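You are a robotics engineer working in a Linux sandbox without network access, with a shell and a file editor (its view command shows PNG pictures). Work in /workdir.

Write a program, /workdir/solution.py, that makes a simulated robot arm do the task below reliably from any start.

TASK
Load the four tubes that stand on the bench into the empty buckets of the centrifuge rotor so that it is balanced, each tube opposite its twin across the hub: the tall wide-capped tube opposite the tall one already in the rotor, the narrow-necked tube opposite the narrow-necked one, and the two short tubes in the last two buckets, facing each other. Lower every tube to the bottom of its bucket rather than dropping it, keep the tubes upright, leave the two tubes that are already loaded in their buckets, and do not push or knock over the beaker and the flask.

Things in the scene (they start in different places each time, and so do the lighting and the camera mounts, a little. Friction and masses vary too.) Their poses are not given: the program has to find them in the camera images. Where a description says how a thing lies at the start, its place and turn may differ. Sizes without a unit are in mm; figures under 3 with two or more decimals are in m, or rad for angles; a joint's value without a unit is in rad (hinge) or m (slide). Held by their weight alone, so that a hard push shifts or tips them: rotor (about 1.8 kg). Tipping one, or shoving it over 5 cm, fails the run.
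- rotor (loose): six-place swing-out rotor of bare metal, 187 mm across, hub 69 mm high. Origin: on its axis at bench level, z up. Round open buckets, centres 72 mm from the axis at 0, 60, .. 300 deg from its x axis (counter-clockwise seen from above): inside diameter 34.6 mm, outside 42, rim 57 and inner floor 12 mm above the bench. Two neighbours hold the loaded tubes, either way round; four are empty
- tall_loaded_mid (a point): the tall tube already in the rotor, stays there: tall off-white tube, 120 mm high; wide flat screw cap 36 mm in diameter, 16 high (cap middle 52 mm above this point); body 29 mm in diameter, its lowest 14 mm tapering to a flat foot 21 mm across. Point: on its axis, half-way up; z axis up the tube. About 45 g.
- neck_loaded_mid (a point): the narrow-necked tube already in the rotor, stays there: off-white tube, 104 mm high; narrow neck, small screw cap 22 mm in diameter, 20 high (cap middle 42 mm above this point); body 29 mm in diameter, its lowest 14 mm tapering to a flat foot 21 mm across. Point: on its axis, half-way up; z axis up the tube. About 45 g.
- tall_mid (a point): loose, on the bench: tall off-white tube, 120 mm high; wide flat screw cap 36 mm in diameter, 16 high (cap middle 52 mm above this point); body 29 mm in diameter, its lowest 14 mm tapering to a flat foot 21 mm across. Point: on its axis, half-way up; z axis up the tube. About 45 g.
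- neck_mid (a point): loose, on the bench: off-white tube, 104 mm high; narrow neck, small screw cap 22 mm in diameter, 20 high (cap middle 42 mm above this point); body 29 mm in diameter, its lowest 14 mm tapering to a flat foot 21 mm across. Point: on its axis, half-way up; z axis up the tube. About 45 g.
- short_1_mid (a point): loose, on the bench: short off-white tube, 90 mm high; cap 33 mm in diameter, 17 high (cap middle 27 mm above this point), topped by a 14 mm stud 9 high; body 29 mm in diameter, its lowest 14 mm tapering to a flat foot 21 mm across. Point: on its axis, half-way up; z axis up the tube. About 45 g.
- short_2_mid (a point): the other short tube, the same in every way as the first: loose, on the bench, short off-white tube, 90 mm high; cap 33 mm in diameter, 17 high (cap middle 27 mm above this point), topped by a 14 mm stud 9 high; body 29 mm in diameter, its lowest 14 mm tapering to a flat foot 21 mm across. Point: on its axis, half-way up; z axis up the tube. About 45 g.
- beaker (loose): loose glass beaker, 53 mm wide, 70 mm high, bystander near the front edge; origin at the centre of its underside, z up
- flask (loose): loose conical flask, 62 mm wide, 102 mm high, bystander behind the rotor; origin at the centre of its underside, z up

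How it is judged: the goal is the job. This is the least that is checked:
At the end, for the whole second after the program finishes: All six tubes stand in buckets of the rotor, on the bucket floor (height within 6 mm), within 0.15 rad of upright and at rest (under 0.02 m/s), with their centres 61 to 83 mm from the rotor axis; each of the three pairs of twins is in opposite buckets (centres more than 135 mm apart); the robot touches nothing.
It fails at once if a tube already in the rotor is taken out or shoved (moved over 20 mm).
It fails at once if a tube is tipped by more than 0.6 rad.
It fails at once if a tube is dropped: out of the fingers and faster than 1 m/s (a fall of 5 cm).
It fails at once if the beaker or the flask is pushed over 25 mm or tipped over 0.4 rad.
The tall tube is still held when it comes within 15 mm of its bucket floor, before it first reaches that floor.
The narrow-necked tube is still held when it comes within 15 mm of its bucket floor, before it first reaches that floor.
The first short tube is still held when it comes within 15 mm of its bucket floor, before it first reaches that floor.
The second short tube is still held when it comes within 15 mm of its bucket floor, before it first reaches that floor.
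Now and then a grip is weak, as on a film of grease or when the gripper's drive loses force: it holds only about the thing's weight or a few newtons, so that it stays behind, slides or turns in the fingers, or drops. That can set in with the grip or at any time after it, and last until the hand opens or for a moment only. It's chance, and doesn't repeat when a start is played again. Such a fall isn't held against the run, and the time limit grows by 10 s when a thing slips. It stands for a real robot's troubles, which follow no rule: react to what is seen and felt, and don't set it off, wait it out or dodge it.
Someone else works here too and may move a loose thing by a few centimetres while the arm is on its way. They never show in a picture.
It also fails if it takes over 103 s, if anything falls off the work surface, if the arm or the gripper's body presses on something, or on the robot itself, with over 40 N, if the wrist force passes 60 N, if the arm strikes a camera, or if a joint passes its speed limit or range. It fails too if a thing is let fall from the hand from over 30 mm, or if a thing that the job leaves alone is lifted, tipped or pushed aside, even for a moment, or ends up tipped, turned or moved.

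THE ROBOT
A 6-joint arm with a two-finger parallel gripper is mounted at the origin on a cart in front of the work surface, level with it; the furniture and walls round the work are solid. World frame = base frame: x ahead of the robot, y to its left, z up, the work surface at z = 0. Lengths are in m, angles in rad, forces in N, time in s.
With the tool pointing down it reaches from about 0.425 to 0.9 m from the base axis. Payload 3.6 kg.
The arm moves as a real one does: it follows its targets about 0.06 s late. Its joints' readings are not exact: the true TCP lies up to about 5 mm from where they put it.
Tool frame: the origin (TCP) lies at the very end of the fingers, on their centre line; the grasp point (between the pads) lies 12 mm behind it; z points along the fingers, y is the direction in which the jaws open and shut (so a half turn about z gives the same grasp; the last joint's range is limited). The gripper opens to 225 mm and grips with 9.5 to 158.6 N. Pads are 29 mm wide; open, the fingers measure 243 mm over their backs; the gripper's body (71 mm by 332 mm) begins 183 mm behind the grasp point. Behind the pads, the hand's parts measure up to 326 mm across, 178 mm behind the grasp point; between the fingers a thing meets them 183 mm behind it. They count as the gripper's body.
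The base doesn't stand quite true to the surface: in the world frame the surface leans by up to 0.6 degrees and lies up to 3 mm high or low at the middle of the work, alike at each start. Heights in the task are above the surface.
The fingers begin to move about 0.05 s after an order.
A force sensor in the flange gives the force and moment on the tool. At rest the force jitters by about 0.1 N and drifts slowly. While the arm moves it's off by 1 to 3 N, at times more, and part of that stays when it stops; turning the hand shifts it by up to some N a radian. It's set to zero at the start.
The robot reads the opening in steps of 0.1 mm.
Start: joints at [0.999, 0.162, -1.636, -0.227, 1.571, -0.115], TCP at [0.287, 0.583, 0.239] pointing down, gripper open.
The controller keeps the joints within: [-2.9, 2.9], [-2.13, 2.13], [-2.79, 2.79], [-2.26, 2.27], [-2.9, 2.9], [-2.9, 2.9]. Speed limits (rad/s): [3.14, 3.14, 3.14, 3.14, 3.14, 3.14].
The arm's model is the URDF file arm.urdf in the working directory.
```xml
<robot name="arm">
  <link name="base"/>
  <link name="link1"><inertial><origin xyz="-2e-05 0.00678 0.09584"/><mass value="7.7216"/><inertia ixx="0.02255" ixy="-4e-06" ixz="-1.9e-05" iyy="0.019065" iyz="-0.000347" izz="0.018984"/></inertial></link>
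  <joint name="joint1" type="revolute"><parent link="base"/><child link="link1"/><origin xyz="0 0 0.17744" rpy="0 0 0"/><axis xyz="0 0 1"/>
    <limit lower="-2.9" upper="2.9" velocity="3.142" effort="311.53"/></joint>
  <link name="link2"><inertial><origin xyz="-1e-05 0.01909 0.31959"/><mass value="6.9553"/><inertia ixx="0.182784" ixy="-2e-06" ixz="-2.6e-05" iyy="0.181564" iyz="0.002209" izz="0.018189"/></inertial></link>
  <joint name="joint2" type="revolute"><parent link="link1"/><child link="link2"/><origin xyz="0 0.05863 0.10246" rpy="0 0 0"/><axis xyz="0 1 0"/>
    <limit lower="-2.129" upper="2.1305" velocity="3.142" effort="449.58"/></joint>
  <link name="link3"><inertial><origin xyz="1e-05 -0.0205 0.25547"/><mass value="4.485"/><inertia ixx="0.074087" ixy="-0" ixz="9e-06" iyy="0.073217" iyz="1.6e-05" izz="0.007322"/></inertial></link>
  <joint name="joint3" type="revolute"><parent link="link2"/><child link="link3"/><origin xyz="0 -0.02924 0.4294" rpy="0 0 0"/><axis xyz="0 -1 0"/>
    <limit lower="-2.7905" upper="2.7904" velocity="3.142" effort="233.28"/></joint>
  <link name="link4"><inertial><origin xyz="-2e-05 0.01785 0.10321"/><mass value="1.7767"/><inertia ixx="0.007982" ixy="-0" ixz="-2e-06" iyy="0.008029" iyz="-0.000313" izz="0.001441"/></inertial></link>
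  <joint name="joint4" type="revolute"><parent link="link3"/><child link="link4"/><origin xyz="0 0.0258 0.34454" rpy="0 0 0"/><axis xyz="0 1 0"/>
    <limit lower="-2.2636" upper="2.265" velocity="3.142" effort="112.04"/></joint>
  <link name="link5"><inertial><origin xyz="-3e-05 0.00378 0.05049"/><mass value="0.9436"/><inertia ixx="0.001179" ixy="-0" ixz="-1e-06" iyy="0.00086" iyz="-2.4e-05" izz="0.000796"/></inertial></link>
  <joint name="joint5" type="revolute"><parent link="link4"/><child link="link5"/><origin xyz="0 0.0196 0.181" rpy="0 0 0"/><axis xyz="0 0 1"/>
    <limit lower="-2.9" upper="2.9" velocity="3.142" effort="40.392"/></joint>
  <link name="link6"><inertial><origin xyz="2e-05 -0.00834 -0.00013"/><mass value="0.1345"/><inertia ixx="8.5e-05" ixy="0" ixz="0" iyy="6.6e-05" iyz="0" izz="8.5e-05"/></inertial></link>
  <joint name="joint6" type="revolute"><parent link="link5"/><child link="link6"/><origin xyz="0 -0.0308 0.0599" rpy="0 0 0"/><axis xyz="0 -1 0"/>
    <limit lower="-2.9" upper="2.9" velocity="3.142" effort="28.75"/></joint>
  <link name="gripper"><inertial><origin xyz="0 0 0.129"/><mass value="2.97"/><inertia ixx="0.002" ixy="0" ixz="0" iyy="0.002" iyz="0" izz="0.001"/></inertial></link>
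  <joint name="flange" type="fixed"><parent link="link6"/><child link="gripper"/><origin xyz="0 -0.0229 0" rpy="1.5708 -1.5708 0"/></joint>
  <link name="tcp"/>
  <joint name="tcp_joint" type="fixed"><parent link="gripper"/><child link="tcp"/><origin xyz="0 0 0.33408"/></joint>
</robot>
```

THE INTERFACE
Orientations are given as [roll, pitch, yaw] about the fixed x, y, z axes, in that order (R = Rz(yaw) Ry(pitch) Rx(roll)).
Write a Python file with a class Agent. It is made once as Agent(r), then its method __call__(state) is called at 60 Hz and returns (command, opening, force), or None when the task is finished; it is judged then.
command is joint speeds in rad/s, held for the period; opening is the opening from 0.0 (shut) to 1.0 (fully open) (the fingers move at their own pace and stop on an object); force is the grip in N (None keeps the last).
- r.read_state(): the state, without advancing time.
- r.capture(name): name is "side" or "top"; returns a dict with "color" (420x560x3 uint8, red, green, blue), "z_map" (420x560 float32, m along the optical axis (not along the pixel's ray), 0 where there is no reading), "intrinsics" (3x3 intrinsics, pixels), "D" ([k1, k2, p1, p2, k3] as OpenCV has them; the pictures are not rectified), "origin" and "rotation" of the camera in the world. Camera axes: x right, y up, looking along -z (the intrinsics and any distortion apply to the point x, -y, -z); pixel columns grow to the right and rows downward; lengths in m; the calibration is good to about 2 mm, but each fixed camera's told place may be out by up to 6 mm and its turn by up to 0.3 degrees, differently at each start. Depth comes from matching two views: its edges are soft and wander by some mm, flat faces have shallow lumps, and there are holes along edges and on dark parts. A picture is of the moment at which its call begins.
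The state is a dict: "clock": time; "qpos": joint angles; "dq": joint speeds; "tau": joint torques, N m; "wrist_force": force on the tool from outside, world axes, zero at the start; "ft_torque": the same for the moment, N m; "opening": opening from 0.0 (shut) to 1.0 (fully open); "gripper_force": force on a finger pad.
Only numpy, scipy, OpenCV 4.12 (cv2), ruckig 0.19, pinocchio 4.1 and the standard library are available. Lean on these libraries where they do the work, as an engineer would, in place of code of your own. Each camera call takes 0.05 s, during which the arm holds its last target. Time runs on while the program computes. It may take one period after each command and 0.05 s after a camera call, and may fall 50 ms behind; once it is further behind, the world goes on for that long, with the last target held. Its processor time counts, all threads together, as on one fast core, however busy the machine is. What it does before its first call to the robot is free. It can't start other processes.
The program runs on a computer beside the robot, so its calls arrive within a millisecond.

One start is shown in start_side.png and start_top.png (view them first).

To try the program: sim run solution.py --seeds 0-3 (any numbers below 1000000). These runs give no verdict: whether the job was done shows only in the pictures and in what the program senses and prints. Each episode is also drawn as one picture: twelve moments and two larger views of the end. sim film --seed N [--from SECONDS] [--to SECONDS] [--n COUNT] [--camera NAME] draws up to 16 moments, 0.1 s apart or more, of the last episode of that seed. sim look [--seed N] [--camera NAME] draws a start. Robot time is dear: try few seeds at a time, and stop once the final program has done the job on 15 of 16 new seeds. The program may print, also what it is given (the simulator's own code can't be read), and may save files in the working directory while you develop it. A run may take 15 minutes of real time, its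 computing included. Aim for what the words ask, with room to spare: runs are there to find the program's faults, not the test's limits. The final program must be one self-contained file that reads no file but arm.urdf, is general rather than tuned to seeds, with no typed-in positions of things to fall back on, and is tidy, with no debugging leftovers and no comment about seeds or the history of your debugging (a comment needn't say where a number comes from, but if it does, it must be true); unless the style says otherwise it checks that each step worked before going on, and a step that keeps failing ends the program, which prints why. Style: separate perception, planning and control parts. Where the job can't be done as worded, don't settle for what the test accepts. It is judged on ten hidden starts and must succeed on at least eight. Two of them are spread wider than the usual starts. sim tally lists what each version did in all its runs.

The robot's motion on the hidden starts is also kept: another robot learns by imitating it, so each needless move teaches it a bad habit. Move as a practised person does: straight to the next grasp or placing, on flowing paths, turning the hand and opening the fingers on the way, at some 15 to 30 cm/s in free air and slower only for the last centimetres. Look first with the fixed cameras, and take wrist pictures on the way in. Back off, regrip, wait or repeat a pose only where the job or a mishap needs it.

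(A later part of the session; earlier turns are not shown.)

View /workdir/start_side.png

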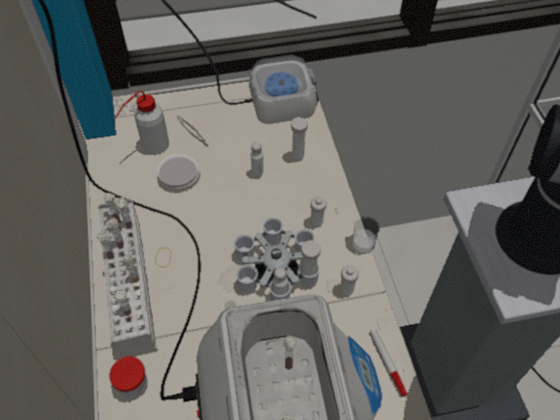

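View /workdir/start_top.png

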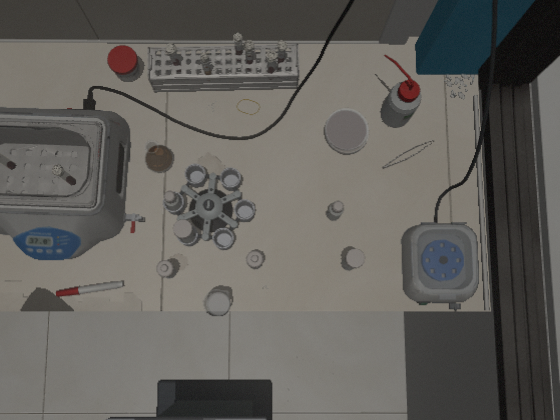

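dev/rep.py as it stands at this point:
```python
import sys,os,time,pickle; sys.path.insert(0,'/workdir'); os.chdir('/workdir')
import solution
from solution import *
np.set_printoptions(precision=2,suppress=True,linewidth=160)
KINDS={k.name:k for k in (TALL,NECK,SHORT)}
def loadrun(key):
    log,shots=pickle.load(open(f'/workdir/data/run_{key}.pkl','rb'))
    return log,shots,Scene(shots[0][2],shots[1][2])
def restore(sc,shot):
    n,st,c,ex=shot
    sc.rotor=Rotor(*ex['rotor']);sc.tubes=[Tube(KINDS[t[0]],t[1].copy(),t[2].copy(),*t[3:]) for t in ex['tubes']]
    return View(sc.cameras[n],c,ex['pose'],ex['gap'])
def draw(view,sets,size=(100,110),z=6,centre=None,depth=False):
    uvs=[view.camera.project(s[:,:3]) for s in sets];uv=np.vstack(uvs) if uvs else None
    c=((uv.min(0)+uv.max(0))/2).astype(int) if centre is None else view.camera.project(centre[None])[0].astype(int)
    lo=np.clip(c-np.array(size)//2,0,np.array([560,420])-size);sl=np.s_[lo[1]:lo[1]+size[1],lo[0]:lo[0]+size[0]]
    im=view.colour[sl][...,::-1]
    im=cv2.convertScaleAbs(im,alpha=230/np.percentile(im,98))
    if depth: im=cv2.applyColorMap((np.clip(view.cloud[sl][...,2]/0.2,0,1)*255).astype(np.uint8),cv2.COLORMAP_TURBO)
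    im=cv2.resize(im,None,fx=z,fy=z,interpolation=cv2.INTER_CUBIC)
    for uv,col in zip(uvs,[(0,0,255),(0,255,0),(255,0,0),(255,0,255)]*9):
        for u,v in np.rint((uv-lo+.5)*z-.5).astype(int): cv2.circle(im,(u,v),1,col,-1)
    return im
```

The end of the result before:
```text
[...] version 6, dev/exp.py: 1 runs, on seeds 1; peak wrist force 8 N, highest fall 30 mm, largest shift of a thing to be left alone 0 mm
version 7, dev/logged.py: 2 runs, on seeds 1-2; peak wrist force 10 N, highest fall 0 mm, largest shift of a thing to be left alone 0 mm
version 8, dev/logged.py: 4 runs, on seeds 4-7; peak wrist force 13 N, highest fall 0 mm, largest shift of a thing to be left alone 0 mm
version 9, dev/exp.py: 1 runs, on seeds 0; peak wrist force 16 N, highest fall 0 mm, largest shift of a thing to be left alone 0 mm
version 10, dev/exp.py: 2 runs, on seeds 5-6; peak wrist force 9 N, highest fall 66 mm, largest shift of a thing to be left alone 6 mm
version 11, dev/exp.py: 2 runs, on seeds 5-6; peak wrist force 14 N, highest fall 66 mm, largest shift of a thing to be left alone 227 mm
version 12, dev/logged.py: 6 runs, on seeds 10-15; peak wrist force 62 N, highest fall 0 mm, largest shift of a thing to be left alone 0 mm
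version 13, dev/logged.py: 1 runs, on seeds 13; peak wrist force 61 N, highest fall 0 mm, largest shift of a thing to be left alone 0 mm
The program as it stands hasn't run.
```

```bash
cd /workdir && sed -n 222,300p dev/p2_perc.py; cat dev/inject.py; cat dev/pl.py
```

View /workdir/start_top.png

View /workdir/start_side.png

```text


def share(mask, kernel):
    return cv2.filter2D(mask.astype(np.float32), -1, kernel, borderType=cv2.BORDER_CONSTANT)


def cap_scores(heights, kind, base=0.0):
    """For each map cell, how well it fits the cap of a tube that stands at height base (1 is best)."""
    above = heights - (base + kind.cap_top)
    ceiling = kind.height - kind.cap_top + 0.007
    disc = ring_kernel(0, kind.cap_radius - 0.002)
    around = ring_kernel(kind.cap_radius + 0.005, kind.cap_radius + 0.011)
    on_cap = (above > -0.008) & (above < ceiling)
    scores = share(on_cap, disc) - share(above > ceiling, disc) - share(above > -0.015, around)
    return scores if base else scores - 0.4 * share(heights > 0.025, ring_kernel(0.021, 0.027))


def best_cell(scores, allowed):
    """The middle of the highest peak among the allowed cells, and its score."""
    scores = np.where(allowed, scores, -1)
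    cell = np.unravel_index(np.argmax(scores), MAP_SHAPE)
    peak = cells_near(cell_position(cell), 0.008) & (scores >= scores[cell] - 0.1)
    return np.array([MAP_X[peak].mean(), MAP_Y[peak].mean(), 0.0]), float(scores[cell])


def refine_tube(view, tube, reach=0.005):
    """The foot of a standing tube, from its edges, and their strength."""
    shift, strength = view.fit_outline(tube_outline(tube, view.camera), lambda _: (X, Y), [(-reach, reach)] * 2)
    return tube.foot + [*shift, 0], strength


def rotor_template(angle):
    """Map patch that is positive on the rotor's hub, arms and rims and negative beside them."""
    x, y = MAP_CELL * np.mgrid[-35:36, -35:36]
    radius, bearing = np.hypot(x, y), np.arctan2(y, x) - angle
    to_bucket = np.abs(radius * np.exp(1j * wrap(bearing, PITCH)) - BUCKET_ORBIT)
    to_arm = radius * np.abs(np.sin(wrap(bearing - PITCH / 2, PITCH)))
    solid = (radius < 0.024) | ((to_arm < 0.005) & (radius < 0.07)) | (np.abs(to_bucket - 0.019) < 0.003)
    free = (cv2.dilate(solid.astype(np.uint8), square(5)) == 0) & (radius < 0.105)
    return (solid / solid.sum() - free / free.sum()).astype(np.float32) / 2


ROTOR_TEMPLATES = {angle: rotor_template(angle) for angle in np.arange(0, PITCH - 0.01, PITCH / 15)}


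def find_rotor(view, allowed):
    """The rotor's rough pose from depth, with its axis in an allowed cell, and the match (1 is best)."""
    heights = view.heights
    evidence = ((heights > 0.03) & (heights < 0.08)).astype(np.float32) - (heights < 0.022)
    col, row, width, depth = cv2.boundingRect(allowed.astype(np.uint8))
    window = np.pad(evidence, 35)[row:row + depth + 70, col:col + width + 70]
    scores = np.array([cv2.matchTemplate(window, t, cv2.TM_CCORR) for t in ROTOR_TEMPLATES.values()])
    turn, i, j = np.unravel_index(np.argmax(scores), scores.shape)
    return Rotor(cell_position((row + i, col + j)), list(ROTOR_TEMPLATES)[turn]), float(scores.max())


def refine_rotor(view, rotor):
    """The rotor's pose from the edges of its bucket rims, and their strength."""
    centres = [rotor.bucket(i, RIM_HEIGHT + RIM_SHINE) for i in range(6)]
    inner, outer = (np.vstack([circle(centre, radius)[::2] for centre in centres])
                    for radius in (BUCKET_INNER, BUCKET_OUTER - ROUNDING))
    inner[:, INWARDS] *= -1
    (dx, dy, turn), strength = view.fit_outline(
        np.vstack([inner, outer]), lambda points: (X, Y, np.cross(UP, points - rotor.centre)),
        [(-0.006, 0.006), (-0.006, 0.006), (-0.06, 0.06)])
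    return Rotor(rotor.centre + [dx, dy, 0], rotor.angle + turn), strength


def side_on(camera, pose):
    """How far the hand is turned from showing the camera the gap between its fingers."""
    sight = camera.origin - pose[..., :3]
    return np.abs(wrap(pose[..., 3] - np.arctan2(sight[..., 1], sight[..., 0]), np.pi))


def body_error(view, hand):
    """Where the depth of the hand's body puts the hand, less where it is believed to be; or None.

    The body's long face and its top fix all but the direction along the jaws.
    """

# ---- development fault injection only
_Logged = Agent
class Agent(_Logged):
    n = 0; mode = None
    def close_on(s, t, *w):
        s.n += 1; s.mode = PLAN.get(s.n); s.t0 = None
        if s.mode: print('INJECT', s.mode)
        if s.mode and s.mode[0] == 'slide':
            s.arm.go([(raised(s.arm.lead, s.arm.lead[2] + s.mode[1]), 0.05)]); yield from s.settle()
        yield from super().close_on(t, *w)
        if s.mode and s.mode[0] == 'slide': s.grip.foot[2] -= s.mode[1]
        if s.mode and s.mode[0] == 'swing': s.grip.swing(s.mode[1])
        if s.mode and s.mode[0] == 'side': s.grip.foot[1] += s.mode[1]
        if s.mode and s.mode[0] in ('stay', 'drop', 'pinch'): s.w = s.arm.gap; s.p0 = s.arm.pose
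    def __call__(s, st):
        m = s.mode
        if m and s.t0 is not None and m[0] != 'pinch': st = dict(st, gripper_force=14.0)
        out = super().__call__(st)
        if out and m and s.grip and m[0] in ('stay', 'drop', 'pinch') and hasattr(s, 'p0'):
            p = s.arm.pose
            if m[0] == 'stay' and s.t0 is None: s.t0 = st['clock']
            if m[0] != 'stay' and s.t0 is None and np.linalg.norm(p[:2] - s.p0[:2]) > m[1]: s.t0 = st['clock']; print('now', p)
            if s.t0 is not None:
                if m[0] == 'pinch': return out[0], (s.w + m[2]) / STROKE, out[2]
                if (p[2] - s.p0[2] < 0.028) if m[0] == 'stay' else st['clock'] - s.t0 < 0.2: return out[0], (s.w + 0.0025) / STROKE, out[2]
        if m and not s.grip and s.t0 is not None: s.mode = None; s.t0 = None; del s.p0
        return out
import sys
from util import *
log,shots=pickle.load(open(f'/workdir/data/run_{sys.argv[1]}.pkl','rb'))
a,b=(float(sys.argv[2]),float(sys.argv[3])) if len(sys.argv)>2 else (0,1e9)
T=np.array([l[0]['clock'] for l in log]);pose=np.array([l[1] for l in log]);cmd=np.array([l[2] for l in log])
lag=cmd.copy()
for i in range(len(T)): lag[i]=cmd[max(i-5,0)]*0.2+cmd[max(i-4,0)]*0.8
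m=(T>=a)&(T<=b);t=T[m];g=lambda k:np.array([l[0][k] for l in log])[m]
sp=np.r_[0,np.linalg.norm(np.diff(pose[:,:3],axis=0),axis=1)/np.diff(T)]
plot(t,[('z',pose[m,2]),('speed',sp[m]),('F',g('wrist_force')),('M',g('ft_torque')),('err',np.clip((pose-lag)[m,:3]*1000,-4,4)),('gap',np.clip(g('opening')*225,0,60)),('gf',g('gripper_force')),('cpu',np.clip([l[4]*1000 for l in log],0,100)[m])],'/workdir/pics/a.png',h=150)
```

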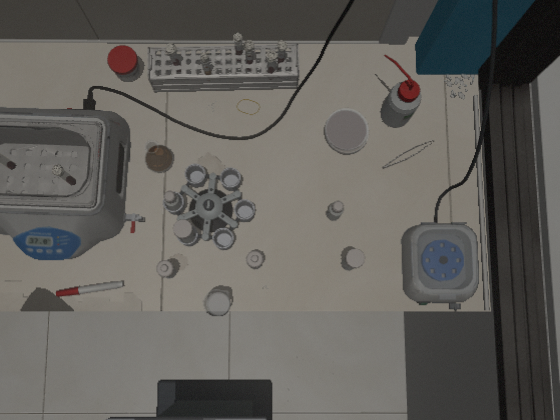

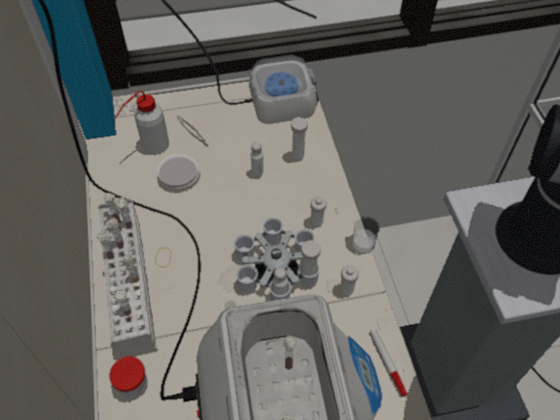

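```bash
cd /workdir/dev && cat > t14.py <<'E'
from rep import *
log,shots,sc=loadrun(sys.argv[1])
for n,st,c,ex in shots[2:]:
    print(n,round(st['clock'],2),ex['pose'],[(t[0][:5],(t[1]*1000).round().tolist(),t[3]) for t in ex['tubes']][2:])
print(log[-1][1])
for k in ['319404','319182','305443','321374','295781','303561','320503','308392','296710','300370','319548','295538','299301']:
    log,shots,sc=loadrun(k)
    L=sc.loose
    print(k,'rotor',(sc.rotor.centre[:2]*1000).round(),[(t.kind.name[:2],(t.foot[:2]*1000).round().tolist()) for t in L],'min',round(1000*min(np.linalg.norm(a.foot-b.foot) for a,b in itertools.combinations(L,2))), 'to rotor',round(1000*min(np.linalg.norm(a.foot-sc.rotor.centre) for a in L)))
print(sc.cameras['top'].origin,sc.cameras['side'].origin)
E
python3 t14.py 319548
```

```text
side 3.03 [ 0.42  0.01  0.13  1.11 -0.  ] [('tall', [534.0, -260.0, 0.0], None), ('narro', [440.0, -246.0, 0.0], None), ('short', [423.0, 9.0, 0.0], None), ('short', [489.0, -315.0, 0.0], None)]
side 6.08 [ 0.66 -0.07  0.14  1.38  0.  ] [('tall', [534.0, -260.0, 0.0], None), ('narro', [440.0, -246.0, 0.0], None), ('short', [665.0, -73.0, 82.0], None), ('short', [489.0, -315.0, 0.0], None)]
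side 7.65 [ 0.66 -0.07  0.07  1.38  0.  ] [('tall', [534.0, -260.0, 0.0], None), ('narro', [440.0, -246.0, 0.0], None), ('short', [663.0, -72.0, 7.0], None), ('short', [489.0, -315.0, 0.0], None)]
[ 0.49 -0.32  0.12  1.38 -0.  ]
319404 rotor [ 530. -139.] [('ta', [483.0, -294.0]), ('na', [477.0, 10.0]), ('sh', [572.0, -284.0]), ('sh', [403.0, -307.0])] min 81 to rotor 151
319182 rotor [ 513. -191.] [('ta', [517.0, -58.0]), ('na', [623.0, -317.0]), ('sh', [396.0, -283.0]), ('sh', [462.0, -327.0])] min 80 to rotor 133
305443 rotor [ 563. -185.] [('ta', [484.0, -349.0]), ('na', [460.0, 39.0]), ('sh', [405.0, -258.0]), ('sh', [598.0, -378.0])] min 117 to rotor 174
321374 rotor [ 542. -107.] [('ta', [571.0, 64.0]), ('na', [604.0, -263.0]), ('sh', [549.0, -315.0]), ('sh', [411.0, -322.0])] min 75 to rotor 167
295781 rotor [516. -50.] [('ta', [630.0, -327.0]), ('na', [445.0, -318.0]), ('sh', [535.0, -247.0]), ('sh', [437.0, 52.0])] min 115 to rotor 129
303561 rotor [ 503. -171.] [('ta', [584.0, -16.0]), ('na', [551.0, -340.0]), ('sh', [586.0, -280.0]), ('sh', [410.0, -359.0])] min 70 to rotor 137
320503 rotor [553. -65.] [('ta', [578.0, -284.0]), ('na', [389.0, -343.0]), ('sh', [466.0, 81.0]), ('sh', [489.0, -365.0])] min 102 to rotor 170
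308392 rotor [ 615. -186.] [('ta', [538.0, 38.0]), ('na', [576.0, -397.0]), ('sh', [603.0, -331.0]), ('sh', [440.0, -236.0])] min 71 to rotor 145
296710 rotor [554. -82.] [('ta', [515.0, -290.0]), ('na', [436.0, -1.0]), ('sh', [399.0, -372.0]), ('sh', [576.0, -387.0])] min 115 to rotor 143
300370 rotor [551. -50.] [('ta', [458.0, 87.0]), ('na', [526.0, -364.0]), ('sh', [599.0, -395.0]), ('sh', [414.0, -147.0])] min 79 to rotor 165
319548 rotor [ 603. -113.] [('ta', [534.0, -260.0]), ('na', [440.0, -246.0]), ('sh', [423.0, 9.0]), ('sh', [489.0, -315.0])] min 71 to rotor 163
295538 rotor [ 560. -162.] [('ta', [373.0, -285.0]), ('na', [503.0, -357.0]), ('sh', [474.0, -13.0]), ('sh', [541.0, -294.0])] min 73 to rotor 134
299301 rotor [524. -82.] [('ta', [422.0, -285.0]), ('na', [491.0, 32.0]), ('sh', [610.0, -259.0]), ('sh', [527.0, -293.0])] min 89 to rotor 119
[ 0.29 -0.17  1.36] [0.73 0.56 1.17]
```

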